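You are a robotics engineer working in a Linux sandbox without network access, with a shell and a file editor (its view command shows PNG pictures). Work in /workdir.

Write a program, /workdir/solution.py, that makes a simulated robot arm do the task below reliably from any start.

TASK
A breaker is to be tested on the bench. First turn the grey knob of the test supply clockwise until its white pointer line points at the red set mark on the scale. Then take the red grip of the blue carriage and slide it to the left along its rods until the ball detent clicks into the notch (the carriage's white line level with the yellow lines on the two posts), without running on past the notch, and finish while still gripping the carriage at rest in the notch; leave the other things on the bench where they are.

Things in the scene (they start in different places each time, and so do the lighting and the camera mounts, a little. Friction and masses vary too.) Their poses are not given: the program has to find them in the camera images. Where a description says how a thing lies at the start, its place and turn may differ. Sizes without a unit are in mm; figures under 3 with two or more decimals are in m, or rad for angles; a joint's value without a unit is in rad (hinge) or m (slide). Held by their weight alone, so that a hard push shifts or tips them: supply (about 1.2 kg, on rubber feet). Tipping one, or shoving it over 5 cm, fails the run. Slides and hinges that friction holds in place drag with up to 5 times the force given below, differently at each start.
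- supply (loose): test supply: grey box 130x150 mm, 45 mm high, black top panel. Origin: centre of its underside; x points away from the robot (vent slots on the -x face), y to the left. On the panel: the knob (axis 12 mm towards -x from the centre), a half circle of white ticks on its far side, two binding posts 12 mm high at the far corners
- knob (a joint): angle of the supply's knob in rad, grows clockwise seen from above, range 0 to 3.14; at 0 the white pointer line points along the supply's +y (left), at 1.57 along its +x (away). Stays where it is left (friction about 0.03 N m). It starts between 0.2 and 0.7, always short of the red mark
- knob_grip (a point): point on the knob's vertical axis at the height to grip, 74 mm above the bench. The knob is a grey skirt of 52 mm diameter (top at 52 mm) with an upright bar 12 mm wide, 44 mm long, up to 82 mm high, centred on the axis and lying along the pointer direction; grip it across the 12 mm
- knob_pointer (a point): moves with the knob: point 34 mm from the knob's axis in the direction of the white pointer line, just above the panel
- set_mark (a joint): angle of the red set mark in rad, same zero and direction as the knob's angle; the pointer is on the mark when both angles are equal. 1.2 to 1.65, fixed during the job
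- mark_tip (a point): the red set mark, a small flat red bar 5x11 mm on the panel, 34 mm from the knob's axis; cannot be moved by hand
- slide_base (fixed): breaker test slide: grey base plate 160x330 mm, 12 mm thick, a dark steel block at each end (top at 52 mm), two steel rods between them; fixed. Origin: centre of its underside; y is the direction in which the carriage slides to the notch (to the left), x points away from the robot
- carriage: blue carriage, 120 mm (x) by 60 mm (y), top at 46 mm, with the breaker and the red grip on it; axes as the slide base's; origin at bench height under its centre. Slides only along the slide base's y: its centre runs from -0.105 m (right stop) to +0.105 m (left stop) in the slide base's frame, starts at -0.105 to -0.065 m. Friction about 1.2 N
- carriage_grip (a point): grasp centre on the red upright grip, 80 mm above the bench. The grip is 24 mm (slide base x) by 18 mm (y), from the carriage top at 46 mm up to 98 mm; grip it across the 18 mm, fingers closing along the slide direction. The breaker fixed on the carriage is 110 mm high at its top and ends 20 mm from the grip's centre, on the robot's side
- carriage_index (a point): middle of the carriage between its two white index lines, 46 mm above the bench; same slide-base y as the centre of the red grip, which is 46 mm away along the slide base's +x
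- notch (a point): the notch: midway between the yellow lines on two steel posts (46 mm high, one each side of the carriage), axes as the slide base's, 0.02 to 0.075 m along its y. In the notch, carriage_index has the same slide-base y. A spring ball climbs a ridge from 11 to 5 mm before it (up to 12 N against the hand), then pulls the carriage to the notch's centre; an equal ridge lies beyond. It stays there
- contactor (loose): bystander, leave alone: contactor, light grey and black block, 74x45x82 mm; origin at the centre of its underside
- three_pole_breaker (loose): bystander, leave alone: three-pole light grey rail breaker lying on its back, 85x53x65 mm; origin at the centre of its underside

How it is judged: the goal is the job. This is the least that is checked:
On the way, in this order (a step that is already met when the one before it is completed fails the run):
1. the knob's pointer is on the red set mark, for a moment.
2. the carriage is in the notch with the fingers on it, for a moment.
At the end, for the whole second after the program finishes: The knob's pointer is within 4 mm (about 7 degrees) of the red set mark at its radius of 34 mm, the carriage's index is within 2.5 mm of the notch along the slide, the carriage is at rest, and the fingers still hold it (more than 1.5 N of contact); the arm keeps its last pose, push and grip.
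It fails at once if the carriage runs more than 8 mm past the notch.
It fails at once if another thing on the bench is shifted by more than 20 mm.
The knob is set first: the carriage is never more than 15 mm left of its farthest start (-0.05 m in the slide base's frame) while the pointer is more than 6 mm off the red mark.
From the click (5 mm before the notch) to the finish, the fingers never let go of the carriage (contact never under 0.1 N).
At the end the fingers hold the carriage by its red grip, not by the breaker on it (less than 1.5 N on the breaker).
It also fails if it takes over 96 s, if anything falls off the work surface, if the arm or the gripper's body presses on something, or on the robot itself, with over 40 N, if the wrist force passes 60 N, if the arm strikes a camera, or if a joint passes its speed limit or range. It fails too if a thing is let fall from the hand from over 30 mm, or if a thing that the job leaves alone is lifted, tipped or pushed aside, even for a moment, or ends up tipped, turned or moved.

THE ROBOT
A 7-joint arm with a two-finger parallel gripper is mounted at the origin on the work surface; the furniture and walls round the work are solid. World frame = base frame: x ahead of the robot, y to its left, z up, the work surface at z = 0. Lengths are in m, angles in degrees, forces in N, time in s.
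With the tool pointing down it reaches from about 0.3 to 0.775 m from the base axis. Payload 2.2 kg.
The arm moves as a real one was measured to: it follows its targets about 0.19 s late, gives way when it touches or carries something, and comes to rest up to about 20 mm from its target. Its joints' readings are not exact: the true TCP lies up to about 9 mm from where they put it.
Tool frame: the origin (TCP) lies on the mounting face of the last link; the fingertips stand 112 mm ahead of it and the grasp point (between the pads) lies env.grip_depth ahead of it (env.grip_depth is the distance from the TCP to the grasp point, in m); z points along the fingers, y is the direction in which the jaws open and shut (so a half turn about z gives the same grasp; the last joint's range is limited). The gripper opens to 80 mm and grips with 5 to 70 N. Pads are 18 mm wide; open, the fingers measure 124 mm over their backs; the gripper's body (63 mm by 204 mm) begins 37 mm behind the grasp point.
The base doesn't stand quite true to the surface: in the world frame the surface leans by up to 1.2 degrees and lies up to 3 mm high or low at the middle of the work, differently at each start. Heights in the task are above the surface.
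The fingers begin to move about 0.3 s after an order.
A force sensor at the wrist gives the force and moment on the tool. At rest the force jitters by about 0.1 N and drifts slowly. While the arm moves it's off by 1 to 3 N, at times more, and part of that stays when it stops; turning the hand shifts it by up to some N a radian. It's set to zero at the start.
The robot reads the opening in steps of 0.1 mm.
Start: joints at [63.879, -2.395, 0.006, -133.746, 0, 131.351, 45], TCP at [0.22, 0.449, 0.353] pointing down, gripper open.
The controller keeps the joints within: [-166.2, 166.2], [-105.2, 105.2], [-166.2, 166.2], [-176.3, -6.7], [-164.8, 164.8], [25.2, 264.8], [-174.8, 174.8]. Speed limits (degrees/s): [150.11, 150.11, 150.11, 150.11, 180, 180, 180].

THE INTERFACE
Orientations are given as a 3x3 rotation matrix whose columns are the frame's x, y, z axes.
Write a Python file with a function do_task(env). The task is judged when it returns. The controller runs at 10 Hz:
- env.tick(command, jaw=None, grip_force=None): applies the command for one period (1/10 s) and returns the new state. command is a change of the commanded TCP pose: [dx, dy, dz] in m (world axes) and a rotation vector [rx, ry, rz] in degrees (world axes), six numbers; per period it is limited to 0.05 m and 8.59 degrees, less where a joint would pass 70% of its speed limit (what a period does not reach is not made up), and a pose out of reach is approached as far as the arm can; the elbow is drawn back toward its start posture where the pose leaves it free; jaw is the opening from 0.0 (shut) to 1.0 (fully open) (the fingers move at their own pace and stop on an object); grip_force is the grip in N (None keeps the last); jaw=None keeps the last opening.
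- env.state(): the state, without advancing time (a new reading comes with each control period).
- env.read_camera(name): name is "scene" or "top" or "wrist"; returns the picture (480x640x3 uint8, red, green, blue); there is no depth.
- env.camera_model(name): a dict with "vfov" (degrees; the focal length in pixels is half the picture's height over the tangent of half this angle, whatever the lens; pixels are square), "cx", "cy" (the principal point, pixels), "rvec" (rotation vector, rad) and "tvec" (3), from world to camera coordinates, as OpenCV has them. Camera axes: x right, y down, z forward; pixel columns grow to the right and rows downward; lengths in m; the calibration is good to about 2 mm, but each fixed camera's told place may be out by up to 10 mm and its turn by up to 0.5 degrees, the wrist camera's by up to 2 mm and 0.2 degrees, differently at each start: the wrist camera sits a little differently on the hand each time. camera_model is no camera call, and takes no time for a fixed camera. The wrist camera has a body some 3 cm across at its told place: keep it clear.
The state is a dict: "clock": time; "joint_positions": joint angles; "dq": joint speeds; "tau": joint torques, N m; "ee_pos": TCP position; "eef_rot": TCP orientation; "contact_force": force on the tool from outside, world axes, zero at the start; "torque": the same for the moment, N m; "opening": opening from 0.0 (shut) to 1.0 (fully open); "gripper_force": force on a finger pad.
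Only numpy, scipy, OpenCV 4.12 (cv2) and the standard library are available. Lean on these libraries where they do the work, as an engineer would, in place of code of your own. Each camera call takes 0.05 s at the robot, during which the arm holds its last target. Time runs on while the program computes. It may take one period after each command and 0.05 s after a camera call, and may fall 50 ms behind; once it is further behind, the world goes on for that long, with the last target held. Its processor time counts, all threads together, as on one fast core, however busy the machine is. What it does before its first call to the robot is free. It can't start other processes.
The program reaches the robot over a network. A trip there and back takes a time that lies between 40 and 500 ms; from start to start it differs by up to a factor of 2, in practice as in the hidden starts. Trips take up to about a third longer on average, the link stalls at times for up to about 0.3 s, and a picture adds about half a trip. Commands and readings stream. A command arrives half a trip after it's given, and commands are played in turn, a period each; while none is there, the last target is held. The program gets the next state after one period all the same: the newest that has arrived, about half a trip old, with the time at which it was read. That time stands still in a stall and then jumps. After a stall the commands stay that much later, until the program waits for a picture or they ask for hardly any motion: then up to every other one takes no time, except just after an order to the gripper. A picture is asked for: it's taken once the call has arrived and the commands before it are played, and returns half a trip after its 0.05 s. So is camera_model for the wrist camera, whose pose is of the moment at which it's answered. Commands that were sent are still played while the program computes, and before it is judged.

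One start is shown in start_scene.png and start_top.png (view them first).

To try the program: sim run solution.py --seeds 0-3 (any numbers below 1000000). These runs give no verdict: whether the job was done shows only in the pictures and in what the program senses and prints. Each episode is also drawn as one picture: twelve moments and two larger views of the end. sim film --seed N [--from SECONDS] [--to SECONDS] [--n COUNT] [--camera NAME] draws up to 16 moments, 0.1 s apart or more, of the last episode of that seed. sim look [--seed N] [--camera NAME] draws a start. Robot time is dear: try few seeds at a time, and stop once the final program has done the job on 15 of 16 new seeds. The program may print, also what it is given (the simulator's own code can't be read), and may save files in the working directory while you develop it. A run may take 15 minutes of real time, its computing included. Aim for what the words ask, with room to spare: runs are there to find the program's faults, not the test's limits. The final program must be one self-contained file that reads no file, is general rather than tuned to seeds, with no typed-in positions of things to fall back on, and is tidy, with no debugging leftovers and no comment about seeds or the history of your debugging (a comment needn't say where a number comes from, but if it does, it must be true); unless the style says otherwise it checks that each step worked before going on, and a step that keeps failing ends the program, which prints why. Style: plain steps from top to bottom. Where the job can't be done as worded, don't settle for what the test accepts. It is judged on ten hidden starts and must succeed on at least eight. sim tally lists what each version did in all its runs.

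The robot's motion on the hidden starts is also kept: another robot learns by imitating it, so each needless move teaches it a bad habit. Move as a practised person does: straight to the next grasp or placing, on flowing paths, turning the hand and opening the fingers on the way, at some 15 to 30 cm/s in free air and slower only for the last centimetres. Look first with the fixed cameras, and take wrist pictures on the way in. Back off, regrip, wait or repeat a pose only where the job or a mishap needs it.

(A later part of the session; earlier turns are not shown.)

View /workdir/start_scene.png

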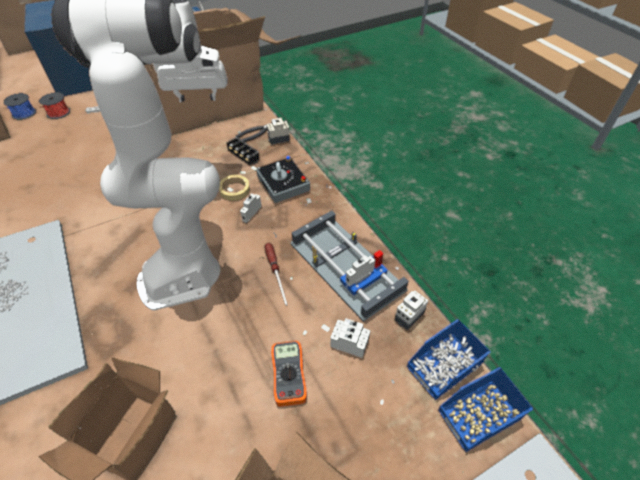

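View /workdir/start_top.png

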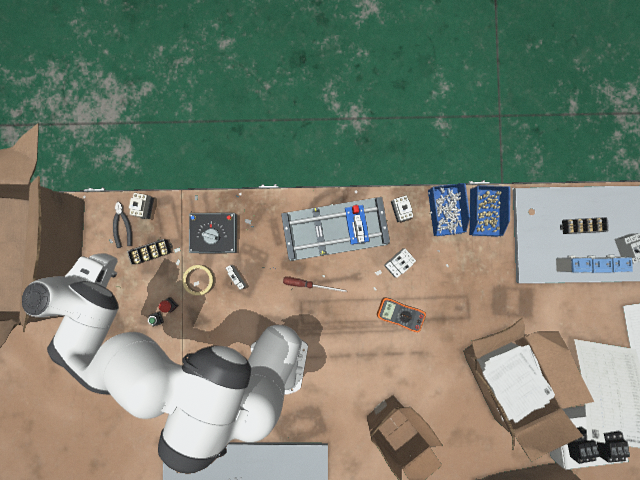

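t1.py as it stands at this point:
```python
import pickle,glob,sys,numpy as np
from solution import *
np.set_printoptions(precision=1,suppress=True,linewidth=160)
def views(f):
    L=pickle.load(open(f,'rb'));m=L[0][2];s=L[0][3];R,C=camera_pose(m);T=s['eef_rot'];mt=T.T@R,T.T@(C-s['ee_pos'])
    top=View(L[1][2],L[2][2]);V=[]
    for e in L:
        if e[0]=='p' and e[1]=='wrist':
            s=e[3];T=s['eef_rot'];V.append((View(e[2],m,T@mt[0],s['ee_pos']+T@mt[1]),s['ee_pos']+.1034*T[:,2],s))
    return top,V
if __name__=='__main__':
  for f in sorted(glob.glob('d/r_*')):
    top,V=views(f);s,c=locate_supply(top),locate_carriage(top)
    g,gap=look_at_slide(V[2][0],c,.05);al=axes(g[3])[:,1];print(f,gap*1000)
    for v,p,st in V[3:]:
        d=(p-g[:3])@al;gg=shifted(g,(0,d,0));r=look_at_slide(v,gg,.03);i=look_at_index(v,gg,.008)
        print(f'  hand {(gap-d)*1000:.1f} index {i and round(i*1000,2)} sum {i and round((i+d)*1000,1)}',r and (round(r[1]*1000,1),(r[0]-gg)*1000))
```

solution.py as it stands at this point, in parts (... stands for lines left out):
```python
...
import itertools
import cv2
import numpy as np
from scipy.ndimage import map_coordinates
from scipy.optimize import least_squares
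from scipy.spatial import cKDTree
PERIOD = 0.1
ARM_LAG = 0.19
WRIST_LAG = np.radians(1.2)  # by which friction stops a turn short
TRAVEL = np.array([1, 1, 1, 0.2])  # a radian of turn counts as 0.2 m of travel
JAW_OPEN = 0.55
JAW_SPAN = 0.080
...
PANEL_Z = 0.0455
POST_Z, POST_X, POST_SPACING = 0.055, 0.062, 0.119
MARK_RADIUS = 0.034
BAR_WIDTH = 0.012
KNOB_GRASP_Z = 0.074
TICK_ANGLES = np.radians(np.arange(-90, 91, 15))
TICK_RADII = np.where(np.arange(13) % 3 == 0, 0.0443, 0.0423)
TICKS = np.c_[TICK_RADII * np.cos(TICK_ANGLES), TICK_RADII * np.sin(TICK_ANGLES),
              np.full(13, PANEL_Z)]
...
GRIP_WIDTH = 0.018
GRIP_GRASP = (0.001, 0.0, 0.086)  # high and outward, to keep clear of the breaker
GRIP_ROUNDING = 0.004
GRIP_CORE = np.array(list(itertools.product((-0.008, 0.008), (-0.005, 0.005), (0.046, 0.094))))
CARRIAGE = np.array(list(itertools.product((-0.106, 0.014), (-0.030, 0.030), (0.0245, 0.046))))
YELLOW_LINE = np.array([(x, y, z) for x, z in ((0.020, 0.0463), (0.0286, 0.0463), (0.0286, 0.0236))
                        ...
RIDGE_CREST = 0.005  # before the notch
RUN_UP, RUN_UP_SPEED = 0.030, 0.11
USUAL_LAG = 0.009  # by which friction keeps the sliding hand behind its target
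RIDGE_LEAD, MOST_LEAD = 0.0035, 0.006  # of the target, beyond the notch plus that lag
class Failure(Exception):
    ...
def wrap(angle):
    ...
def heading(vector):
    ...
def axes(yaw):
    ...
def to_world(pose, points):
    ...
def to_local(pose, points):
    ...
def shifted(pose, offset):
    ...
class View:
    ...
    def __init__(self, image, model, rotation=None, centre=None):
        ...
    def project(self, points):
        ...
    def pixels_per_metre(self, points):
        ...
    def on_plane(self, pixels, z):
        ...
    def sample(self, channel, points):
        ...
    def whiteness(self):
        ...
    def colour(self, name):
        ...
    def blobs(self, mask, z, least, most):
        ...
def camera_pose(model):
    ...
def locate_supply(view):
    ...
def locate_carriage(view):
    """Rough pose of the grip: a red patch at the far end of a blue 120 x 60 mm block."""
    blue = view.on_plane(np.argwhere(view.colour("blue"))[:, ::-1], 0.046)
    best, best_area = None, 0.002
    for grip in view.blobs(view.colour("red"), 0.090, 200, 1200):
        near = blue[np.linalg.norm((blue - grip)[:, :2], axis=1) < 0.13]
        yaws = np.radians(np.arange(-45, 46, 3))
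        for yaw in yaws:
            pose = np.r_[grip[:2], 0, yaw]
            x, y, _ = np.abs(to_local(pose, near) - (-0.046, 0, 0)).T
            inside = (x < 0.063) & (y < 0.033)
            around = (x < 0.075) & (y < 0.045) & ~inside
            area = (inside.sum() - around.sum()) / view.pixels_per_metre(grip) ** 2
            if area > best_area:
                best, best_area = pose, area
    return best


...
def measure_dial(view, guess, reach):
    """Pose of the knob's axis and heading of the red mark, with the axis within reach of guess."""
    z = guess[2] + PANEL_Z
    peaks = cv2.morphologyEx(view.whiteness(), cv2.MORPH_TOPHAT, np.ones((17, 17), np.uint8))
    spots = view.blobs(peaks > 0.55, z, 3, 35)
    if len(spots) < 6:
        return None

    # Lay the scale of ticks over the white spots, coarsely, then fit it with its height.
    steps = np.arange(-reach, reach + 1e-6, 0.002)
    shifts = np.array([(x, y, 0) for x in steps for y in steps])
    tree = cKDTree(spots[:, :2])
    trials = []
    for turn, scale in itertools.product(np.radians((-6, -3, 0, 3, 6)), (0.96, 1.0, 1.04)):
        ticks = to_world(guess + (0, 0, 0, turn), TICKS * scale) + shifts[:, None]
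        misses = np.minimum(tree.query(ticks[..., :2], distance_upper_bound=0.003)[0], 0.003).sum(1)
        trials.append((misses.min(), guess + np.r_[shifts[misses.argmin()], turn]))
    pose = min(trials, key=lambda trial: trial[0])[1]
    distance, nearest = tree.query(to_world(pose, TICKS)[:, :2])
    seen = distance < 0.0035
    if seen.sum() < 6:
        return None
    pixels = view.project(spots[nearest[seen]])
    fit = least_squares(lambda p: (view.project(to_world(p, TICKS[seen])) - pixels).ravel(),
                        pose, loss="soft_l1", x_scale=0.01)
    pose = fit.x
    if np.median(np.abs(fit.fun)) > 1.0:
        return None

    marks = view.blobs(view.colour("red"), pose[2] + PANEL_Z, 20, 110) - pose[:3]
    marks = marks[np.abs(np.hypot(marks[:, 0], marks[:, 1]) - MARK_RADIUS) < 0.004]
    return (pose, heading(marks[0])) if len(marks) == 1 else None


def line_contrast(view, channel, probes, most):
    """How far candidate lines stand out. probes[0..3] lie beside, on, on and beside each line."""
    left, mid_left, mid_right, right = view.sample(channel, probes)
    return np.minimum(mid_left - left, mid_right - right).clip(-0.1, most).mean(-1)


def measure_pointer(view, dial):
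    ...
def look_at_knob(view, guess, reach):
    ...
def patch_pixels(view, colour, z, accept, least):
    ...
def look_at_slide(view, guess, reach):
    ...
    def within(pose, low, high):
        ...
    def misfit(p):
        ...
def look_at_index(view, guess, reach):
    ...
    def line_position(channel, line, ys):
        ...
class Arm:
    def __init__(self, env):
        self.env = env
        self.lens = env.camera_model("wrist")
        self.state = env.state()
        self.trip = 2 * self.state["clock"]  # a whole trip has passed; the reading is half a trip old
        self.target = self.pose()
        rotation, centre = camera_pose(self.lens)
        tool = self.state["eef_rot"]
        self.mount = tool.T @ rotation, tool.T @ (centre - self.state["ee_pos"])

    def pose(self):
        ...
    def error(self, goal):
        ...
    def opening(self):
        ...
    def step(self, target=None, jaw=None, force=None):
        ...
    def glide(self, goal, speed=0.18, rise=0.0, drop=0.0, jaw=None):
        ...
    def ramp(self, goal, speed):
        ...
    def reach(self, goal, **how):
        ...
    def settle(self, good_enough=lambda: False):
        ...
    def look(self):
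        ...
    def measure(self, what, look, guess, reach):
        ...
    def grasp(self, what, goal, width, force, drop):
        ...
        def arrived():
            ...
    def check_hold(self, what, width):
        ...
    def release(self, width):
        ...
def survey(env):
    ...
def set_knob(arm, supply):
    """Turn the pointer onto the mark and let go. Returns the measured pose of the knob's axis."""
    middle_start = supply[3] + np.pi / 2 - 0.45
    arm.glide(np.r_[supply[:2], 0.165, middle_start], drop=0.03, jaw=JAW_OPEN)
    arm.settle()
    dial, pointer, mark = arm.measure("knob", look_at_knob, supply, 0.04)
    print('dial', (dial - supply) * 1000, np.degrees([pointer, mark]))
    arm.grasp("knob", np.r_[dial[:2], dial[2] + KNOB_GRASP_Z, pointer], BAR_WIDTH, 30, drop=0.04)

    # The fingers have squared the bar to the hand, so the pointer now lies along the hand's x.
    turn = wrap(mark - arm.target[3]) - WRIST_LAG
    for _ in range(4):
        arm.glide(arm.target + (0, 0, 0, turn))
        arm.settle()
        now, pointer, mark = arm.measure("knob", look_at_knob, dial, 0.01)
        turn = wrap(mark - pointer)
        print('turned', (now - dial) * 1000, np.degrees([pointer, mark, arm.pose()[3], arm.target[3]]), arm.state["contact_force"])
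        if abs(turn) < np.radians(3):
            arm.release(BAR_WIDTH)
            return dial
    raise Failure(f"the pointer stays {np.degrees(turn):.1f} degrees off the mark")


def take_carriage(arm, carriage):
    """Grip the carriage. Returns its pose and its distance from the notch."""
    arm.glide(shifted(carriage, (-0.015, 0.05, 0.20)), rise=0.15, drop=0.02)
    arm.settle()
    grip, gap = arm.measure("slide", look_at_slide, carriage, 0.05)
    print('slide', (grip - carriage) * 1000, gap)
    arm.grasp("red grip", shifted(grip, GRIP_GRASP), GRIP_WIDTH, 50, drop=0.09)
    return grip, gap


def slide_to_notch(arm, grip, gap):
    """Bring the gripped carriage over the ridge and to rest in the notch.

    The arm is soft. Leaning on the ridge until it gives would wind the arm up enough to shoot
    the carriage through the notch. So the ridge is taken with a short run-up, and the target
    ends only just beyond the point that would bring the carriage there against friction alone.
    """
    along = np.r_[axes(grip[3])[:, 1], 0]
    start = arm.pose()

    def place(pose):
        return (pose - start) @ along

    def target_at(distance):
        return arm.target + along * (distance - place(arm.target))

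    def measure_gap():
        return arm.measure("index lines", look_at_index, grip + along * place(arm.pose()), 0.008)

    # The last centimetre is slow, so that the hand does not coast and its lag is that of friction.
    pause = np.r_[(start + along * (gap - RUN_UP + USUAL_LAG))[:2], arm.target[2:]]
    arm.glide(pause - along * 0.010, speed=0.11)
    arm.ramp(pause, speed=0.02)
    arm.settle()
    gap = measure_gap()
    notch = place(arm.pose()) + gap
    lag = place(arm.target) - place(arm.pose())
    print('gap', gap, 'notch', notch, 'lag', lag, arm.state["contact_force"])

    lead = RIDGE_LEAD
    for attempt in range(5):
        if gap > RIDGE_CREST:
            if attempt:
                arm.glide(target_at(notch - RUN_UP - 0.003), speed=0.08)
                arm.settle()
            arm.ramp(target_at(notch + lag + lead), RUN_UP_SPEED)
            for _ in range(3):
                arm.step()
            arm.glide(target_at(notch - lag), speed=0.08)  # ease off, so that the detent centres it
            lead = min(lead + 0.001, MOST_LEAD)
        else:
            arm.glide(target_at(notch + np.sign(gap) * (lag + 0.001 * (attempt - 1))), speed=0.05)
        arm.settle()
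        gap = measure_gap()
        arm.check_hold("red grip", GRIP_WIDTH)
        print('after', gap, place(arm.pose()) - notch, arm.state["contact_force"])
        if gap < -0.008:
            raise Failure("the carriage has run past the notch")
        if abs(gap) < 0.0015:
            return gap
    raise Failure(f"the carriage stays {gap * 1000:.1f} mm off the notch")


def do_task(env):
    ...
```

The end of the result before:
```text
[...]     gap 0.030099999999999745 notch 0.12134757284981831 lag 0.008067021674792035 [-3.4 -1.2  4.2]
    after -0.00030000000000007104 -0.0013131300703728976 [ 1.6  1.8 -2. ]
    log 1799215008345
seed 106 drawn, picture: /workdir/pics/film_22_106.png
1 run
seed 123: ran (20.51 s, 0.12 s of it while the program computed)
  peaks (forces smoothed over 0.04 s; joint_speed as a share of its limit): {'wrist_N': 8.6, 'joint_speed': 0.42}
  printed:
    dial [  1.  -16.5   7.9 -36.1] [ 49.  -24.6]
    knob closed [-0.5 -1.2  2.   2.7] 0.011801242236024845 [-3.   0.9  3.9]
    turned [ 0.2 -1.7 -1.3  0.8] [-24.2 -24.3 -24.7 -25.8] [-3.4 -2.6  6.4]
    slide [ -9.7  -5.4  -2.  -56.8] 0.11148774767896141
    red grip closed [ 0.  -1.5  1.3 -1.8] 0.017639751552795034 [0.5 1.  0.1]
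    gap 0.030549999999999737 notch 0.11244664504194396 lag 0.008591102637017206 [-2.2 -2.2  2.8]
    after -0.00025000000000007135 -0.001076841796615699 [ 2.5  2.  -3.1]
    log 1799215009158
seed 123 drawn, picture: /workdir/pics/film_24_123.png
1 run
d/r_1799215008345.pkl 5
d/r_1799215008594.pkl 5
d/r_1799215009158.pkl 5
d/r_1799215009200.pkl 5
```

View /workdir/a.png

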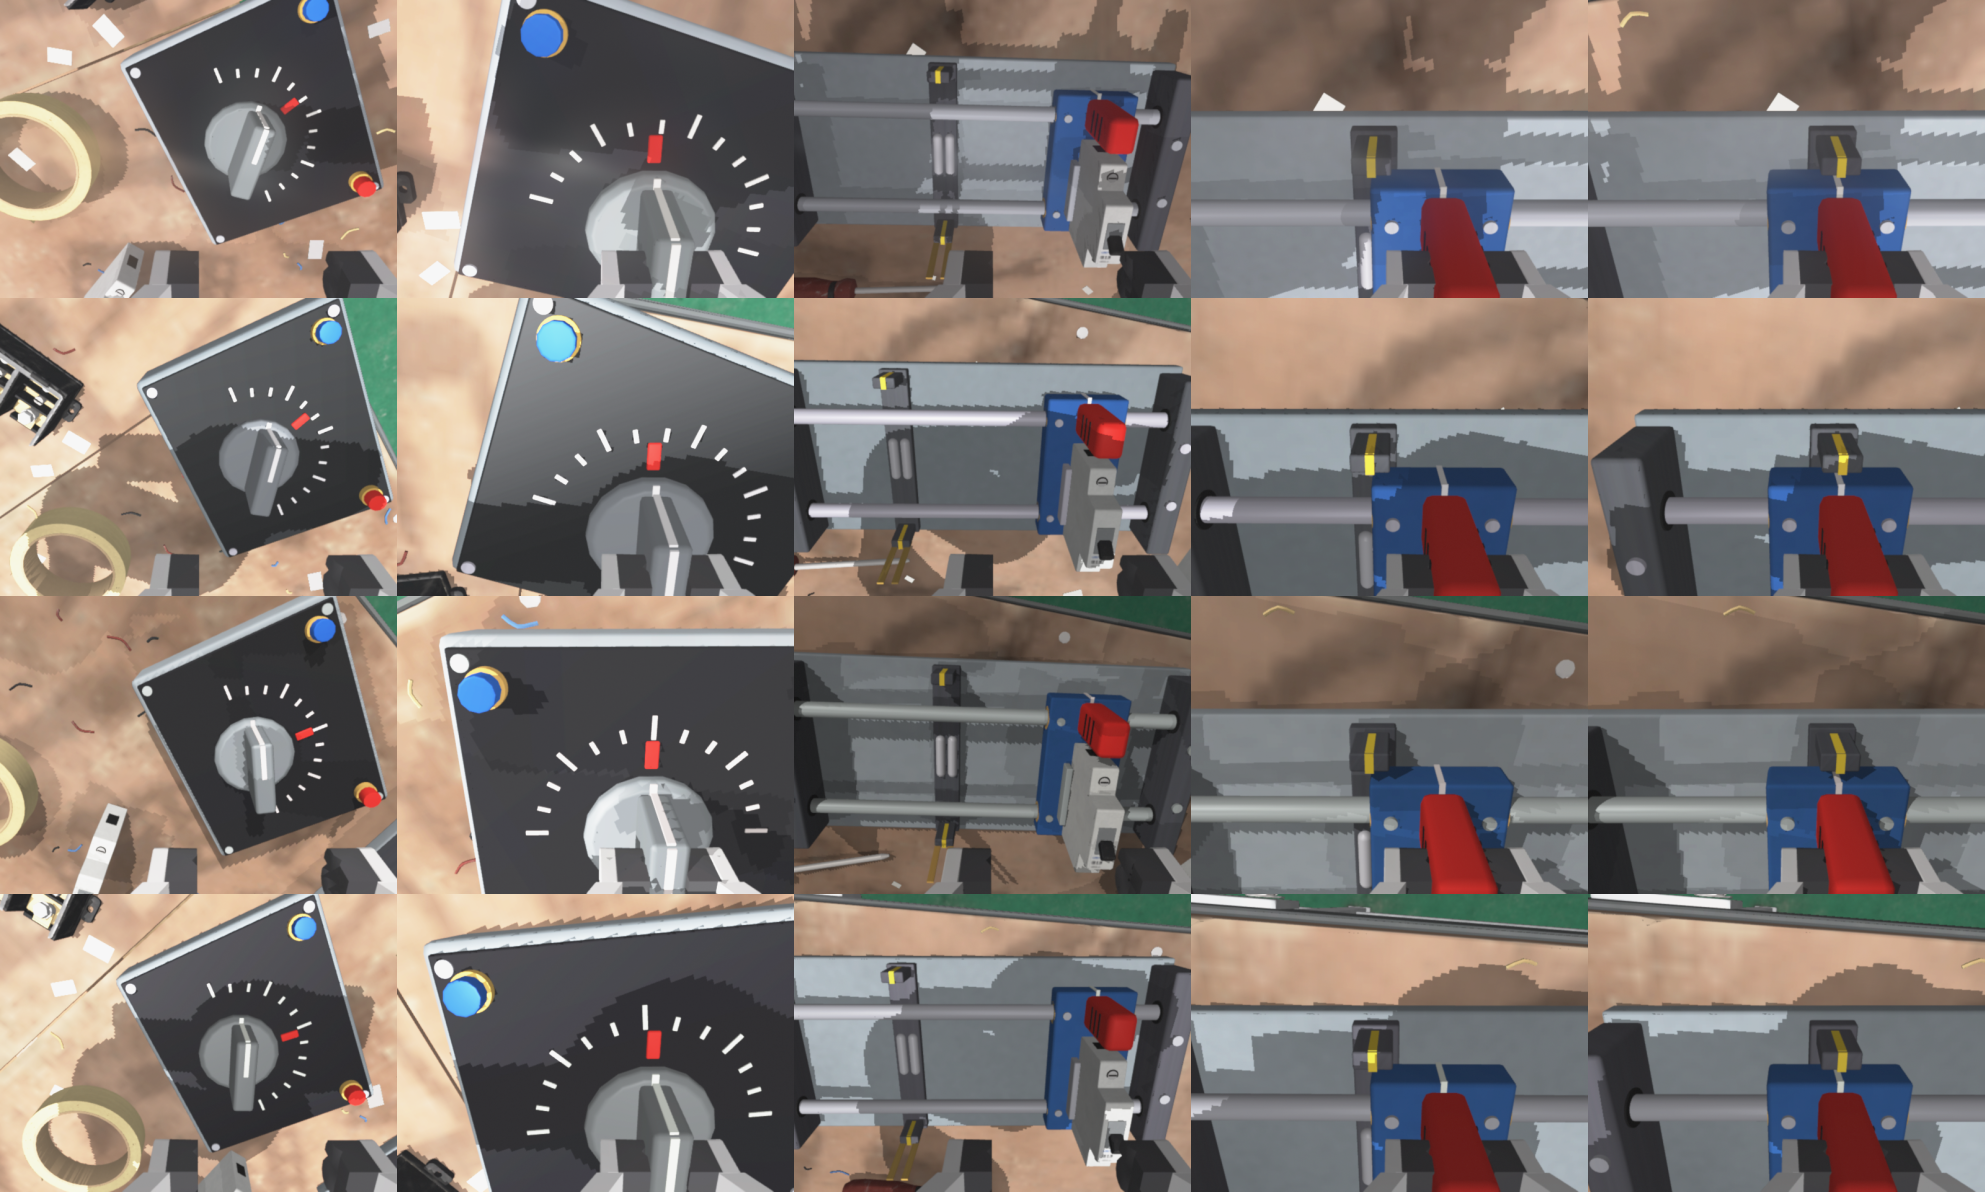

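```bash
cd /workdir; cp solution.py old.py; python3 - <<'E'
import re
s=open('solution.py').read()
s=re.sub(r"^ *print\((what|'\w+').*\n","",s,flags=re.M)
a=s.index('    marks = view.blobs(');b=s.index("def line_contrast")
s=s[:a]+'''    # The mark is the reddest stretch of its circle, even under glare.
    yaws = pose[3] + np.radians(np.arange(-25, 40, 0.25))
    mark = [(MARK_RADIUS + step, 0, PANEL_Z) for step in (-0.003, 0, 0.003)]
    probes = np.array([to_world(np.r_[pose[:3], yaw], mark) for yaw in yaws])
    redness = view.sample(view.rgb[..., 0] - view.rgb[..., 1], probes).mean(1)
    redness -= np.median(redness)
    return (pose, yaws[redness > redness.max() / 2].mean()) if redness.max() > 20 else None


'''+s[b:]
s=s.replace("peaks > 0.55","peaks > 0.45")
s=s.replace('''        self.lens = env.camera_model("wrist")
''','''        asked = env.state()["clock"]
        self.lens = env.camera_model("wrist")
''').replace('''self.trip = 2 * self.state["clock"]  # a whole trip has passed; the reading is half a trip old''','''self.trip = 2 * (self.state["clock"] - asked)  # a trip has passed; readings are half a trip old''')
s=s.replace('''        yaws = np.radians(np.arange(-45, 46, 3))
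        for yaw in yaws:''','''        for yaw in np.radians(np.arange(-45, 46, 3)):''')
s=s.replace("        now, pointer, mark = arm","        _, pointer, mark = arm")
s=s.replace('''            arm.release(BAR_WIDTH)
''','''            arm.release(BAR_WIDTH)
            print(f"The pointer is {np.degrees(abs(turn)):.1f} degrees from the red mark.")
''')
s=s.replace('''            return gap
''','''            print(f"The carriage is held {abs(gap) * 1000:.1f} mm from the notch's centre.")
            return
''')
s=s.replace('''        if gap > RIDGE_CREST:
            if attempt:
''','''        if gap > RIDGE_CREST:
            if attempt:  # caught on the ridge: back off for a new run-up
''').replace('''        else:
            arm.glide(target_at(notch + np.sign''','''        else:  # between the ridges but off centre: nudge it
            arm.glide(target_at(notch + np.sign''')
s=s.replace("    middle_start = supply[3] + np.pi / 2 - 0.45\n    arm.glide(np.r_[supply[:2], 0.165, middle_start]","    likely_pointer = supply[3] + np.pi / 2 - 0.45  # the middle of the knob's starting range\n    arm.glide(np.r_[supply[:2], 0.165, likely_pointer]")
s=s.replace("    arm.glide(shifted(carriage, (-0.015","    # From this point on the way in, the wrist camera sees both the carriage and the notch.\n    arm.glide(shifted(carriage, (-0.015")
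open('solution.py','w').write(s)
E
cat > t4.py <<'E'
from t1 import *
import old
for f in sorted(glob.glob('d/r_*')):
    top,V=views(f);s=locate_supply(top);a=look_at_knob(V[0][0],s,.04);b=look_at_knob(V[1][0],a[0],.01);oa=old.look_at_knob(V[0][0],s,.04);ob=old.look_at_knob(V[1][0],a[0],.01)
    print((a[0]-oa[0])*1000,np.degrees([a[1]-oa[1],a[2]-oa[2],b[1]-ob[1],b[2]-ob[2]]))
E
python3 t4.py; sed -n '/^class Arm/,$p' solution.py
```

```text
[0.  0.  0.  0.1] [ 0.   0.1 -0.   0. ]
[-0.   0.   0.   0.1] [ 0.  -0.1  0.  -0. ]
[ 0.  0.  0. -0.] [-0.  -0.1  0.   0. ]
[-0.  -0.  -0.   0.4] [ 0.  -0.1  0.  -0. ]
[-0.  -0.  -0.1  0.1] [ 0.  -0.1  0.   0. ]
[-0.  -0.   0.   0.3] [ 0.   0.1 -0.  -0. ]
[ 0.   0.  -0.  -0.1] [-0.  -0.   0.  -0.1]
[-0.   0.   0.1 -0. ] [-0.  0.  0.  0.]
[ 0.  -0.  -0.1 -0.3] [-0.  -0.1 -0.  -0. ]
[-0.   0.   0.1 -0. ] [-0.   0.   0.  -0.1]
[-0.  -0.  -0.1  0.2] [ 0.  -0.  -0.   0.1]
[ 0.  -0.  -0.1 -0.1] [-0.  -0.1  0.  -0.1]
[ 0.   0.  -0.  -0.5] [-0. -0.  0.  0.]
[-0.   0.   0.   0.2] [ 0.   0.1  0.  -0. ]
[ 0.   0.  -0.  -0.4] [-0.   0.   0.   0.1]
[-0.  -0.  -0.   0.2] [ 0.   0.  -0.   0.1]
[0.  0.1 0.1 0.1] [ 0.  -0.1  0.   0.1]
class Arm:
    def __init__(self, env):
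        self.env = env
        asked = env.state()["clock"]
        self.lens = env.camera_model("wrist")
        self.state = env.state()
        self.trip = 2 * (self.state["clock"] - asked)  # a trip has passed; readings are half a trip old
        self.target = self.pose()
        rotation, centre = camera_pose(self.lens)
        tool = self.state["eef_rot"]
        self.mount = tool.T @ rotation, tool.T @ (centre - self.state["ee_pos"])

    def pose(self):
        tool = self.state["eef_rot"]
        return np.r_[self.state["ee_pos"] + self.env.grip_depth * tool[:, 2], heading(tool[:, 0])]

    def error(self, goal):
        error = goal - self.pose()
        error[3] = wrap(error[3])
        return error

    def opening(self):
        return self.state["opening"] * JAW_SPAN

    def step(self, target=None, jaw=None, force=None):
        change = np.zeros(4) if target is None else target - self.target
        self.target = self.target + change
        self.state = self.env.tick([*change[:3], 0, 0, np.degrees(change[3])], jaw=jaw, grip_force=force)
        if np.linalg.norm(self.state["contact_force"]) > 40:
            raise Failure("the hand is pushing on something too hard")

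    def glide(self, goal, speed=0.18, rise=0.0, drop=0.0, jaw=None):
        """Move the target to goal on a smooth curve that can leave upward and arrive downward."""
        start, up = self.target, np.array([0, 0, 1, 0])
        t = np.linspace(0, 1, 60)[:, None]
        path = ((1 - t) ** 3 * start + 3 * (1 - t) ** 2 * t * (start + rise * up)
                + 3 * (1 - t) * t ** 2 * (goal + drop * up) + t ** 3 * goal)
        lengths = np.r_[0, np.linalg.norm(np.diff(path, axis=0) * TRAVEL, axis=1).cumsum()]
        count = int(np.ceil(lengths[-1] / speed / PERIOD)) + 2
        phase = np.arange(1, count + 1) / count
        for done in phase ** 3 * (10 - 15 * phase + 6 * phase ** 2):
            self.step(np.array([np.interp(done * lengths[-1], lengths, c) for c in path.T]), jaw)

    def ramp(self, goal, speed):
        """Move the target straight to goal at an even speed."""
        count = max(1, round(np.linalg.norm(goal - self.target) / (speed * PERIOD)))
        for target in np.linspace(self.target, goal, count + 1)[1:]:
            self.step(target)

    def reach(self, goal, **how):
        """Glide to goal, allowing for the distance by which the arm now rests off its target."""
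        self.glide(self.target + self.error(goal), **how)

    def settle(self, good_enough=lambda: False):
        """Wait until the readings show that the hand has played out its commands and stopped."""
        due = self.state["clock"] + self.trip + ARM_LAG
        for _ in range(25):
            pose, clock = self.pose(), self.state["clock"]
            self.step()
            elapsed = self.state["clock"] - clock
            still = np.linalg.norm(self.error(pose) * TRAVEL) < 0.005 * elapsed
            if good_enough() or (still and self.state["clock"] > due):
                return

    def look(self):
        image = self.env.read_camera("wrist")
        self.state = self.env.state()
        tool = self.state["eef_rot"]
        return View(image, self.lens, tool @ self.mount[0], self.state["ee_pos"] + tool @ self.mount[1])

    def measure(self, what, look, guess, reach):
        for _ in range(3):
            found = look(self.look(), guess, reach)
            if found is not None:
                return found
        raise Failure(f"the wrist camera cannot make out the {what}")

    def grasp(self, what, goal, width, force, drop):
        """Come down on goal and close the fingers on a thing of the given width."""
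        def arrived():
            return np.all(np.abs(self.error(goal)) < (0.005, 0.005, 0.005, 0.1))

        for attempt in range(4):
            self.reach(goal, speed=0.15, drop=0 if attempt else drop)
            self.settle(arrived)
            if arrived():
                break
        else:
            raise Failure(f"the hand does not get to the {what}")
        self.step(jaw=0.0, force=force)
        for _ in range(25):
            self.step()
            if self.state["gripper_force"] > 0.6 * force:
                break
        self.check_hold(what, width)

    def check_hold(self, what, width):
        if abs(self.opening() - width) > 0.004 or self.state["gripper_force"] < 3:
            raise Failure(f"the fingers do not hold the {what} (open {self.opening() * 1000:.1f} mm)")

    def release(self, width):
        self.step(jaw=JAW_OPEN)
        for _ in range(20):
            self.step()
            if self.opening() > width + 0.002:
                return
        raise Failure("the fingers do not open")


# ---------------------------------------------------------------- the job

def survey(env):
    """Rough poses of the knob and of the carriage's grip."""
    for _ in range(3):
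        view = View(env.read_camera("top"), env.camera_model("top"))
        supply, carriage = locate_supply(view), locate_carriage(view)
        if supply is not None and carriage is not None:
            return supply, carriage
    raise Failure(f"the top camera cannot find the {'supply' if supply is None else 'carriage'}")


def set_knob(arm, supply):
    """Turn the pointer onto the mark and let go. Returns the measured pose of the knob's axis."""
    likely_pointer = supply[3] + np.pi / 2 - 0.45  # the middle of the knob's starting range
    arm.glide(np.r_[supply[:2], 0.165, likely_pointer], drop=0.03, jaw=JAW_OPEN)
    arm.settle()
    dial, pointer, mark = arm.measure("knob", look_at_knob, supply, 0.04)
    arm.grasp("knob", np.r_[dial[:2], dial[2] + KNOB_GRASP_Z, pointer], BAR_WIDTH, 30, drop=0.04)

    # The fingers have squared the bar to the hand, so the pointer now lies along the hand's x.
    turn = wrap(mark - arm.target[3]) - WRIST_LAG
    for _ in range(4):
        arm.glide(arm.target + (0, 0, 0, turn))
        arm.settle()
        _, pointer, mark = arm.measure("knob", look_at_knob, dial, 0.01)
        turn = wrap(mark - pointer)
        if abs(turn) < np.radians(3):
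            arm.release(BAR_WIDTH)
            print(f"The pointer is {np.degrees(abs(turn)):.1f} degrees from the red mark.")
            return dial
    raise Failure(f"the pointer stays {np.degrees(turn):.1f} degrees off the mark")


def take_carriage(arm, carriage):
    """Grip the carriage. Returns its pose and its distance from the notch."""
    # From this point on the way in, the wrist camera sees both the carriage and the notch.
    arm.glide(shifted(carriage, (-0.015, 0.05, 0.20)), rise=0.15, drop=0.02)
    arm.settle()
    grip, gap = arm.measure("slide", look_at_slide, carriage, 0.05)
    arm.grasp("red grip", shifted(grip, GRIP_GRASP), GRIP_WIDTH, 50, drop=0.09)
    return grip, gap


def slide_to_notch(arm, grip, gap):
    """Bring the gripped carriage over the ridge and to rest in the notch.

    The arm is soft. Leaning on the ridge until it gives would wind the arm up enough to shoot
    the carriage through the notch. So the ridge is taken with a short run-up, and the target
    ends only just beyond the point that would bring the carriage there against friction alone.
    """
    along = np.r_[axes(grip[3])[:, 1], 0]
    start = arm.pose()

    def place(pose):
        return (pose - start) @ along

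    def target_at(distance):
        return arm.target + along * (distance - place(arm.target))

    def measure_gap():
        return arm.measure("index lines", look_at_index, grip + along * place(arm.pose()), 0.008)

    # The last centimetre is slow, so that the hand does not coast and its lag is that of friction.
    pause = np.r_[(start + along * (gap - RUN_UP + USUAL_LAG))[:2], arm.target[2:]]
    arm.glide(pause - along * 0.010, speed=0.11)
    arm.ramp(pause, speed=0.02)
    arm.settle()
    gap = measure_gap()
    notch = place(arm.pose()) + gap
    lag = place(arm.target) - place(arm.pose())

    lead = RIDGE_LEAD
    for attempt in range(5):
        if gap > RIDGE_CREST:
            if attempt:  # caught on the ridge: back off for a new run-up
                arm.glide(target_at(notch - RUN_UP - 0.003), speed=0.08)
                arm.settle()
            arm.ramp(target_at(notch + lag + lead), RUN_UP_SPEED)
            for _ in range(3):
                arm.step()
            arm.glide(target_at(notch - lag), speed=0.08)  # ease off, so that the detent centres it
            lead = min(lead + 0.001, MOST_LEAD)
        else:  # between the ridges but off centre: nudge it
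            arm.glide(target_at(notch + np.sign(gap) * (lag + 0.001 * (attempt - 1))), speed=0.05)
        arm.settle()
        gap = measure_gap()
        arm.check_hold("red grip", GRIP_WIDTH)
        if gap < -0.008:
            raise Failure("the carriage has run past the notch")
        if abs(gap) < 0.0015:
            print(f"The carriage is held {abs(gap) * 1000:.1f} mm from the notch's centre.")
            return
    raise Failure(f"the carriage stays {gap * 1000:.1f} mm off the notch")


def do_task(env):
    try:
        arm = Arm(env)
        supply, carriage = survey(env)
        dial = set_knob(arm, supply)
        carriage[:2] += dial[:2] - supply[:2]  # the top camera is out by much the same for both
        grip, gap = take_carriage(arm, carriage)
        slide_to_notch(arm, grip, gap)
    except Failure as failure:
        print(f"Stopped: {failure}.")
```

```bash
cd /workdir; python3 - <<'E'
s=open('solution.py').read()
s=s.replace('''        for _ in range(3):
            found = look(self.look(), guess, reach)
            if found is not None:
                return found
''','''        """What look finds in a wrist picture that was taken with the hand at rest."""
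        for _ in range(4):
            pose = self.pose()
            found = look(self.look(), guess, reach)
            if found is not None and np.linalg.norm(self.error(pose) * TRAVEL) < 0.002:
                return found
''')
s=s.replace('''        self.target = self.pose()
''','''        self.target = self.pose()
        self.trail = []
''',1)
s=s.replace('''        if np.linalg.norm(self.state["contact''','''        self.trail.append(self.pose())
        if np.linalg.norm(self.state["contact''',1)
s=s.replace('''    start = arm.pose()
''','''    start = arm.pose()
    arm.trail.clear()
''',1)
s=s.replace('''        if gap < -0.008:
''','''        overrun = max(-gap, place(np.array(arm.trail)).max() - notch, 0)
        if overrun > 0.008:
''')
s=s.replace('''mm from the notch's centre.")''','''mm from the notch's centre after "
                  f"{attempt + 1} push(es); it ran about {overrun * 1000:.1f} mm past it.")''')
open('solution.py','w').write(s)
E
sim run solution.py --seeds 200-207 | grep -v drawn
```

```text
seed 200: ran (20.17 s, 0.14 s of it while the program computed)
  peaks (forces smoothed over 0.04 s; joint_speed as a share of its limit): {'wrist_N': 9.35, 'joint_speed': 0.38}
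  printed:
    The pointer is 0.1 degrees from the red mark.
    The carriage is held 0.3 mm from the notch's centre after 1 push(es); it ran about 0.3 mm past it.
seed 201: ran (20.96 s, 0.14 s of it while the program computed)
  peaks (forces smoothed over 0.04 s; joint_speed as a share of its limit): {'wrist_N': 9.21, 'joint_speed': 0.39}
  printed:
    The pointer is 0.6 degrees from the red mark.
    The carriage is held 0.4 mm from the notch's centre after 1 push(es); it ran about 0.4 mm past it.
seed 202: ran (21.58 s, 0.08 s of it while the program computed)
  peaks (forces smoothed over 0.04 s; joint_speed as a share of its limit): {'wrist_N': 10.45, 'joint_speed': 0.39}
  printed:
    The pointer is 0.1 degrees from the red mark.
    The carriage is held 0.3 mm from the notch's centre after 1 push(es); it ran about 0.5 mm past it.
seed 203: ran (21.27 s, 0.09 s of it while the program computed)
  peaks (forces smoothed over 0.04 s; joint_speed as a share of its limit): {'wrist_N': 8.42, 'joint_speed': 0.4}
  printed:
    The pointer is 0.3 degrees from the red mark.
    The carriage is held 0.3 mm from the notch's centre after 1 push(es); it ran about 0.3 mm past it.
seed 204: ran (20.67 s, 0.19 s of it while the program computed)
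  peaks (forces smoothed over 0.04 s; joint_speed as a share of its limit): {'wrist_N': 9.28, 'joint_speed': 0.41}
  printed:
    The pointer is 0.3 degrees from the red mark.
    The carriage is held 0.2 mm from the notch's centre after 1 push(es); it ran about 0.2 mm past it.
seed 205: ran (19.41 s, 0.16 s of it while the program computed)
  peaks (forces smoothed over 0.04 s; joint_speed as a share of its limit): {'wrist_N': 9.17, 'joint_speed': 0.38}
  printed:
    The pointer is 0.1 degrees from the red mark.
    The carriage is held 0.4 mm from the notch's centre after 1 push(es); it ran about 0.4 mm past it.
seed 206: ran (20.81 s, 0.16 s of it while the program computed)
  peaks (forces smoothed over 0.04 s; joint_speed as a share of its limit): {'wrist_N': 9.07, 'joint_speed': 0.35}
  printed:
    The pointer is 0.6 degrees from the red mark.
    The carriage is held 0.3 mm from the notch's centre after 1 push(es); it ran about 0.6 mm past it.
seed 207: ran (20.82 s, 0.14 s of it while the program computed)
  peaks (forces smoothed over 0.04 s; joint_speed as a share of its limit): {'wrist_N': 9.29, 'joint_speed': 0.37}
  printed:
    The pointer is 0.8 degrees from the red mark.
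    The carriage is held 0.5 mm from the notch's centre after 1 push(es); it ran about 0.5 mm past it.
8 run
```

```bash
cd /workdir; sim run solution.py --seeds 208-215 | grep -v drawn; ls pics | tail -20; sim tally; sim film --seed 207 --from 6.5 --to 11 --n 16 --camera wrist
```

```text
seed 208: ran (21.09 s, 0.16 s of it while the program computed)
  peaks (forces smoothed over 0.04 s; joint_speed as a share of its limit): {'wrist_N': 10.27, 'joint_speed': 0.38}
  printed:
    The pointer is 0.6 degrees from the red mark.
    The carriage is held 0.4 mm from the notch's centre after 1 push(es); it ran about 0.4 mm past it.
seed 209: ran (21.4 s, 0.18 s of it while the program computed)
  peaks (forces smoothed over 0.04 s; joint_speed as a share of its limit): {'wrist_N': 9.82, 'joint_speed': 0.4}
  printed:
    The pointer is 1.6 degrees from the red mark.
    The carriage is held 0.3 mm from the notch's centre after 1 push(es); it ran about 0.3 mm past it.
seed 210: ran (22.95 s, 0.17 s of it while the program computed)
  peaks (forces smoothed over 0.04 s; joint_speed as a share of its limit): {'wrist_N': 9.56, 'joint_speed': 0.4}
  printed:
    The pointer is 0.6 degrees from the red mark.
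    The carriage is held 0.3 mm from the notch's centre after 1 push(es); it ran about 0.4 mm past it.
seed 211: ran (21.99 s, 0.18 s of it while the program computed)
  peaks (forces smoothed over 0.04 s; joint_speed as a share of its limit): {'wrist_N': 10.03, 'joint_speed': 0.42}
  printed:
    The pointer is 0.3 degrees from the red mark.
    The carriage is held 0.3 mm from the notch's centre after 1 push(es); it ran about 0.3 mm past it.
seed 212: ran (21.58 s, 0.17 s of it while the program computed)
  peaks (forces smoothed over 0.04 s; joint_speed as a share of its limit): {'wrist_N': 9.35, 'joint_speed': 0.39}
  printed:
    The pointer is 0.4 degrees from the red mark.
    The carriage is held 0.3 mm from the notch's centre after 1 push(es); it ran about 0.3 mm past it.
seed 213: ran (21.45 s, 0.12 s of it while the program computed)
  peaks (forces smoothed over 0.04 s; joint_speed as a share of its limit): {'wrist_N': 10.16, 'joint_speed': 0.41}
  printed:
    The pointer is 0.5 degrees from the red mark.
    The carriage is held 0.4 mm from the notch's centre after 1 push(es); it ran about 0.4 mm past it.
seed 214: ran (20.64 s, 0.15 s of it while the program computed)
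  peaks (forces smoothed over 0.04 s; joint_speed as a share of its limit): {'wrist_N': 9.44, 'joint_speed': 0.38}
  printed:
    The pointer is 0.2 degrees from the red mark.
    The carriage is held 0.3 mm from the notch's centre after 1 push(es); it ran about 0.3 mm past it.
seed 215: ran (20.82 s, 0.15 s of it while the program computed)
  peaks (forces smoothed over 0.04 s; joint_speed as a share of its limit): {'wrist_N': 9.13, 'joint_speed': 0.37}
  printed:
    The pointer is 0.1 degrees from the red mark.
    The carriage is held 0.1 mm from the notch's centre after 1 push(es); it ran about 0.0 mm past it.
8 run
film_25_113.png
film_33_200.png
film_33_201.png
film_33_202.png
film_33_203.png
film_33_204.png
film_33_205.png
film_33_206.png
film_33_207.png
film_41_208.png
film_41_209.png
film_41_210.png
film_41_211.png
film_41_212.png
film_41_213.png
film_41_214.png
film_41_215.png
film_8_0.png
film_8_1.png
look_1.png
version 1, probe0.py: 6 runs, on seeds 0-5; peak wrist force 0 N, highest fall 0 mm, largest shift of a thing to be left alone 0 mm
version 2, probe1.py: 2 runs, on seeds 0-1; peak wrist force 1 N, highest fall 0 mm, largest shift of a thing to be left alone 0 mm
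version 3, dev.py: 2 runs, on seeds 0-1; peak wrist force 15 N, highest fall 0 mm, largest shift of a thing to be left alone 0 mm
version 4, dev.py: 3 runs, on seeds 1-3; peak wrist force 14 N, highest fall 0 mm, largest shift of a thing to be left alone 0 mm
version 5, dev.py: 4 runs, on seeds 4-7; peak wrist force 11 N, highest fall 0 mm, largest shift of a thing to be left alone 0 mm
version 6, dev.py: 4 runs, on seeds 7-10; peak wrist force 10 N, highest fall 0 mm, largest shift of a thing to be left alone 0 mm
version 7, dev.py: 4 runs, on seeds 106,113,119,123; peak wrist force 10 N, highest fall 0 mm, largest shift of a thing to be left alone 0 mm
version 8, solution.py as it stands: 16 runs, on seeds 200-215; peak wrist force 10 N, highest fall 0 mm, largest shift of a thing to be left alone 0 mm
picture: /workdir/pics/part_0_207.png
```

View /workdir/pics/film_41_210.png

View /workdir/pics/part_0_207.png

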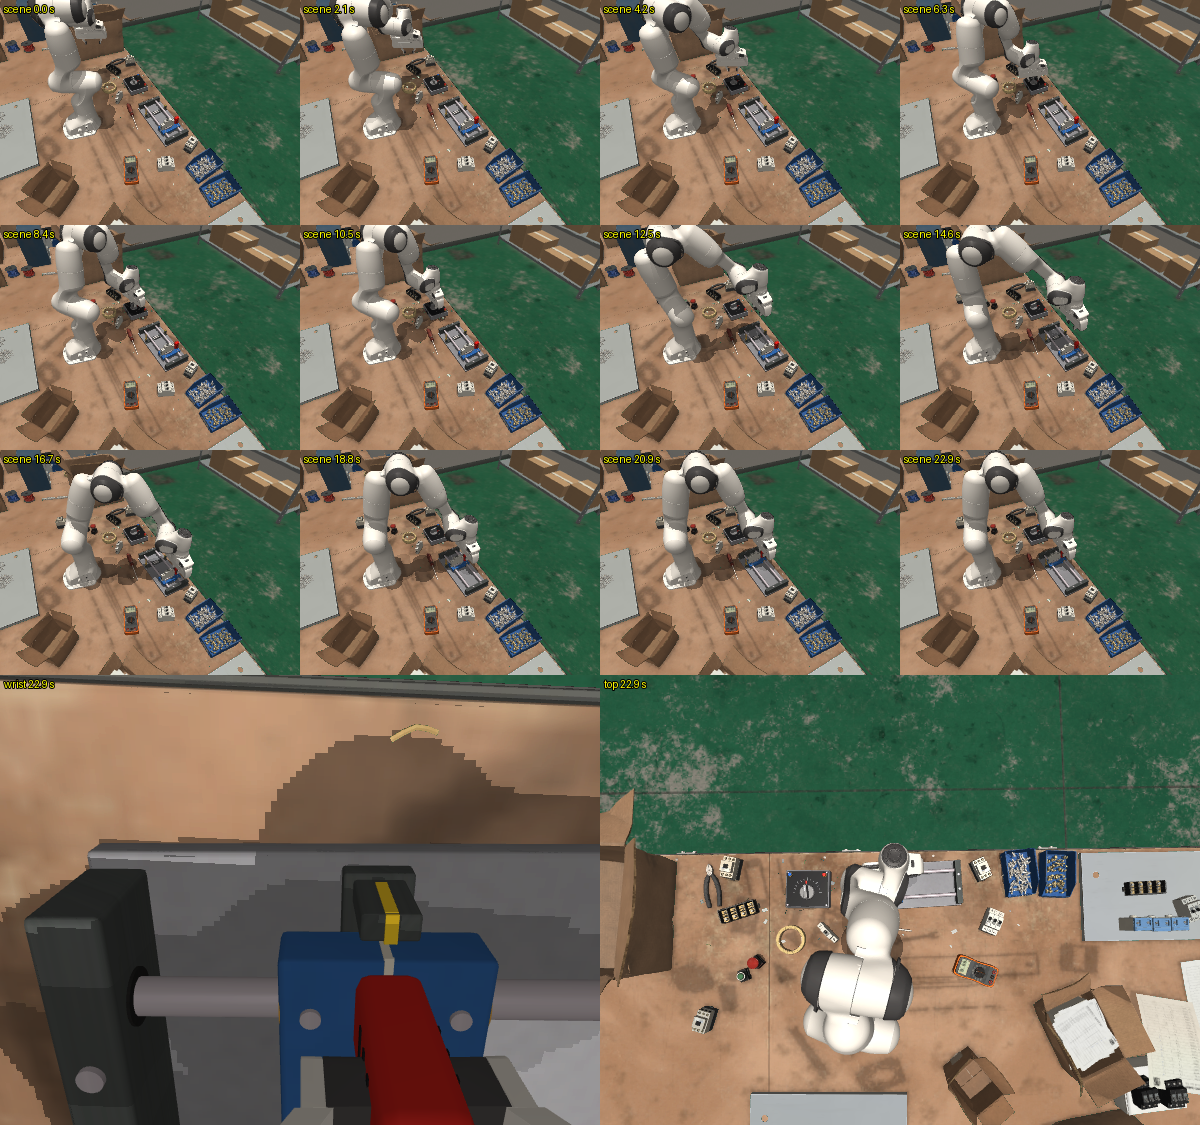

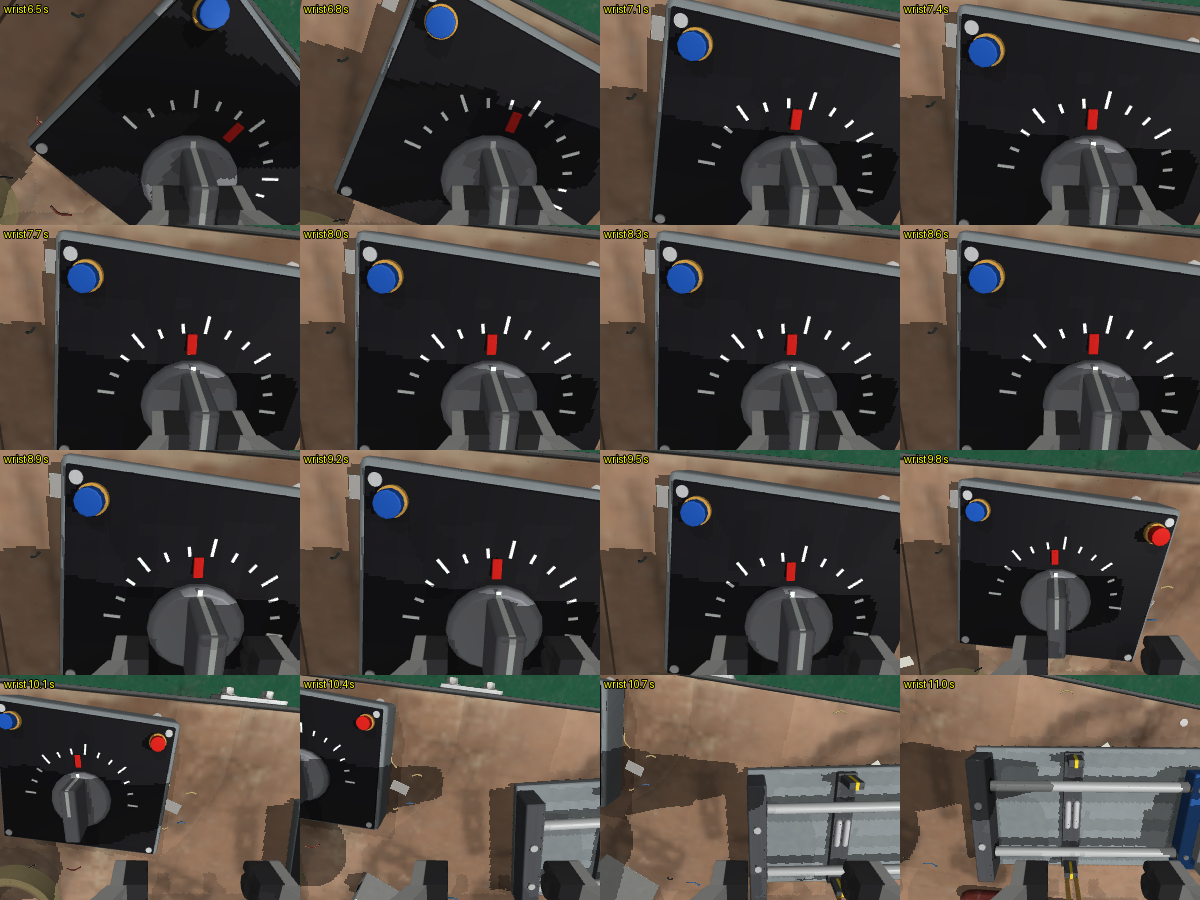

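```bash
cd /workdir; python3 - <<'E'
import cv2,glob,numpy as np
T=[]
for f in sorted(glob.glob('pics/film_*_2[01][0-9].png')):
    im=cv2.imread(f);T.append(np.hstack([im[850:1110,270:510],cv2.resize(im[835:950,755:861],(240,260),interpolation=cv2.INTER_CUBIC)]))
cv2.imwrite('a.png',np.vstack([np.hstack(T[i:i+4]) for i in range(0,16,4)]))
E
grep -n "print\|open(" solution.py; sed -n 1,50p solution.py
```

View /workdir/a.png

```text
458:            print(f"The pointer is {np.degrees(abs(turn)):.1f} degrees from the red mark.")
522:            print(f"The carriage is held {abs(gap) * 1000:.1f} mm from the notch's centre after "
537:        print(f"Stopped: {failure}.")
"""Set the test supply's knob to the red mark, then slide the carriage into its notch.

A pose is (x, y, z, yaw) in m and rad. The hand always points down, and its pose is that
of the grasp point. A thing's pose has its z at the bench under it.
"""
import itertools

import cv2
import numpy as np
from scipy.ndimage import map_coordinates
from scipy.optimize import least_squares
from scipy.spatial import cKDTree

PERIOD = 0.1
ARM_LAG = 0.19
WRIST_LAG = np.radians(1.2)  # by which friction stops a turn short
TRAVEL = np.array([1, 1, 1, 0.2])  # a radian of turn counts as 0.2 m of travel
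JAW_OPEN = 0.55
JAW_SPAN = 0.080

# The supply, about the knob's axis.
PANEL_Z = 0.0455
POST_Z, POST_X, POST_SPACING = 0.055, 0.062, 0.119
MARK_RADIUS = 0.034
BAR_WIDTH = 0.012
KNOB_GRASP_Z = 0.074
TICK_ANGLES = np.radians(np.arange(-90, 91, 15))
TICK_RADII = np.where(np.arange(13) % 3 == 0, 0.0443, 0.0423)
TICKS = np.c_[TICK_RADII * np.cos(TICK_ANGLES), TICK_RADII * np.sin(TICK_ANGLES),
              np.full(13, PANEL_Z)]

# The slide, about the centre of the red grip.
GRIP_WIDTH = 0.018
GRIP_GRASP = (0.001, 0.0, 0.086)  # high and outward, to keep clear of the breaker
GRIP_ROUNDING = 0.004
GRIP_CORE = np.array(list(itertools.product((-0.008, 0.008), (-0.005, 0.005), (0.046, 0.094))))
CARRIAGE = np.array(list(itertools.product((-0.106, 0.014), (-0.030, 0.030), (0.0245, 0.046))))
YELLOW_LINE = np.array([(x, y, z) for x, z in ((0.020, 0.0463), (0.0286, 0.0463), (0.0286, 0.0236))
                        for y in (-0.0018, 0.0018)])

# Taking the detent's ridge.
RIDGE_CREST = 0.005  # before the notch
RUN_UP, RUN_UP_SPEED = 0.030, 0.11
USUAL_LAG = 0.009  # by which friction keeps the sliding hand behind its target
RIDGE_LEAD, MOST_LEAD = 0.0035, 0.006  # of the target, beyond the notch plus that lag


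class Failure(Exception):
    """A step did not work, and the job cannot go on."""
```

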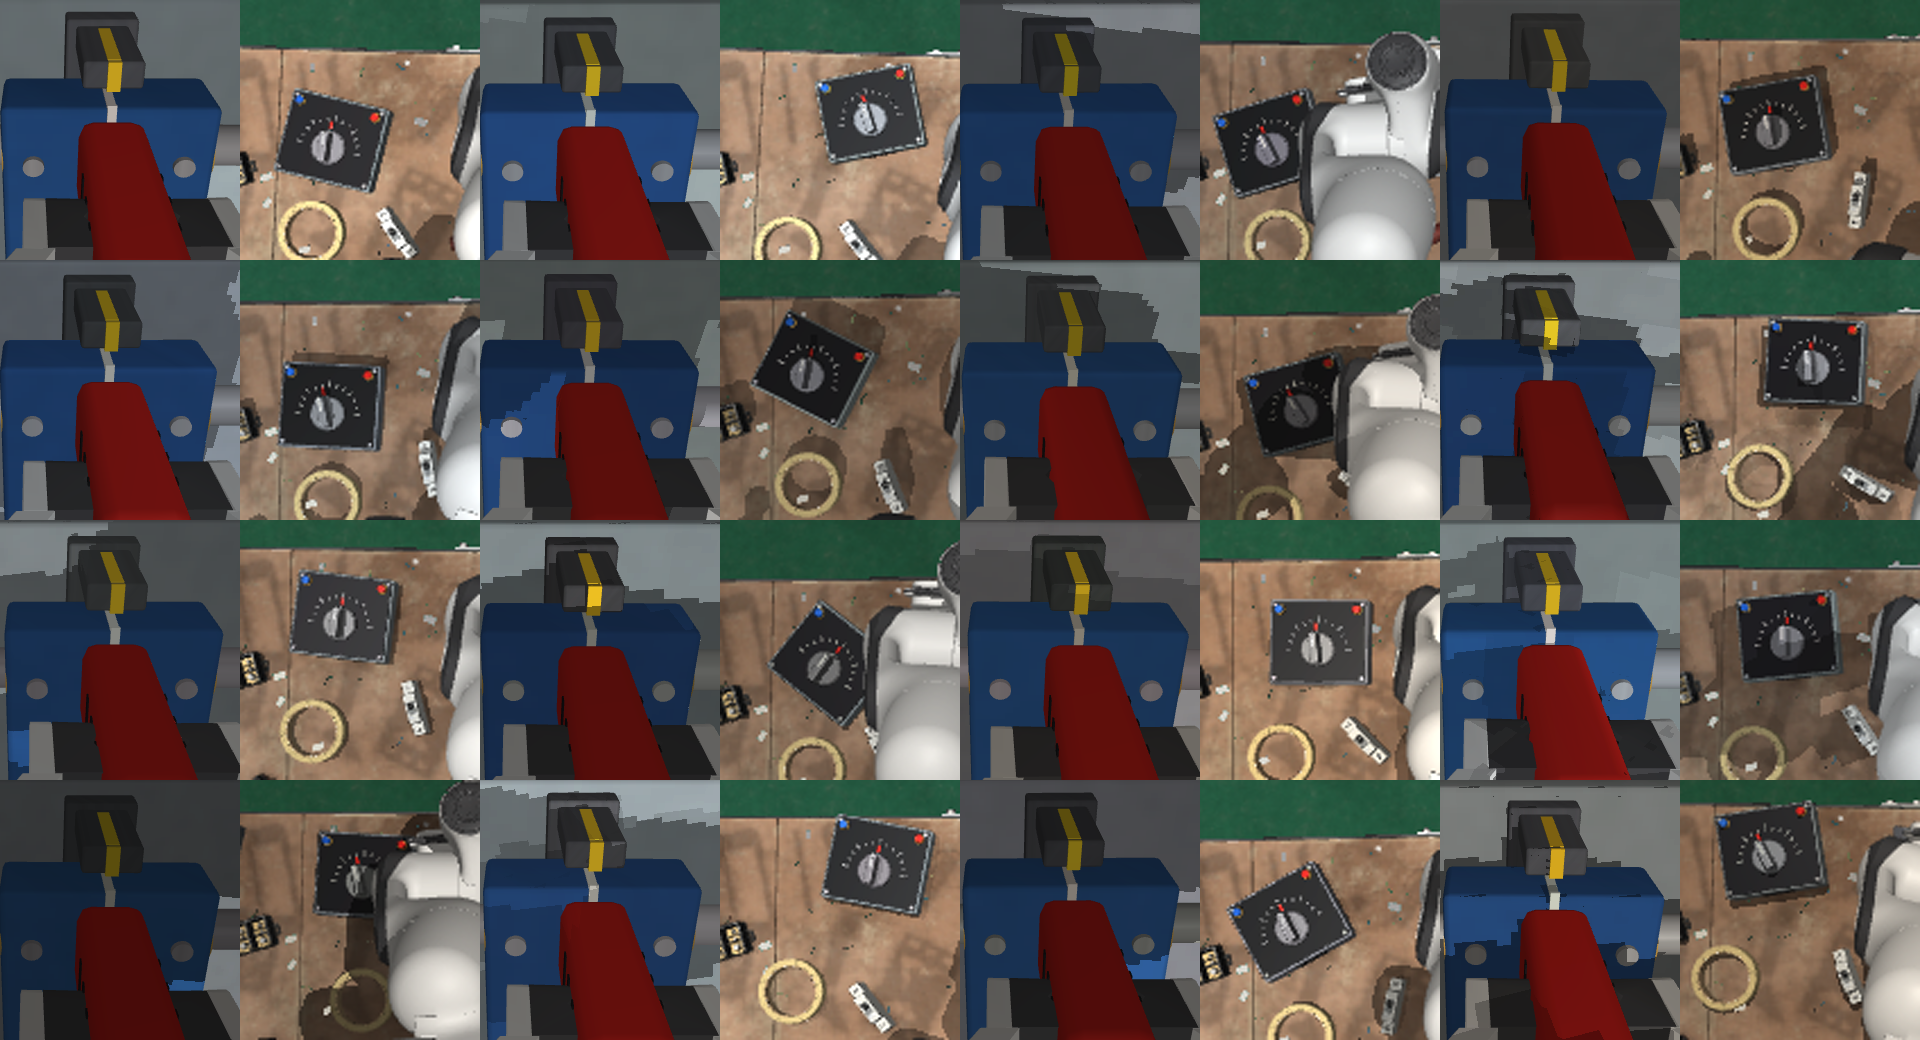

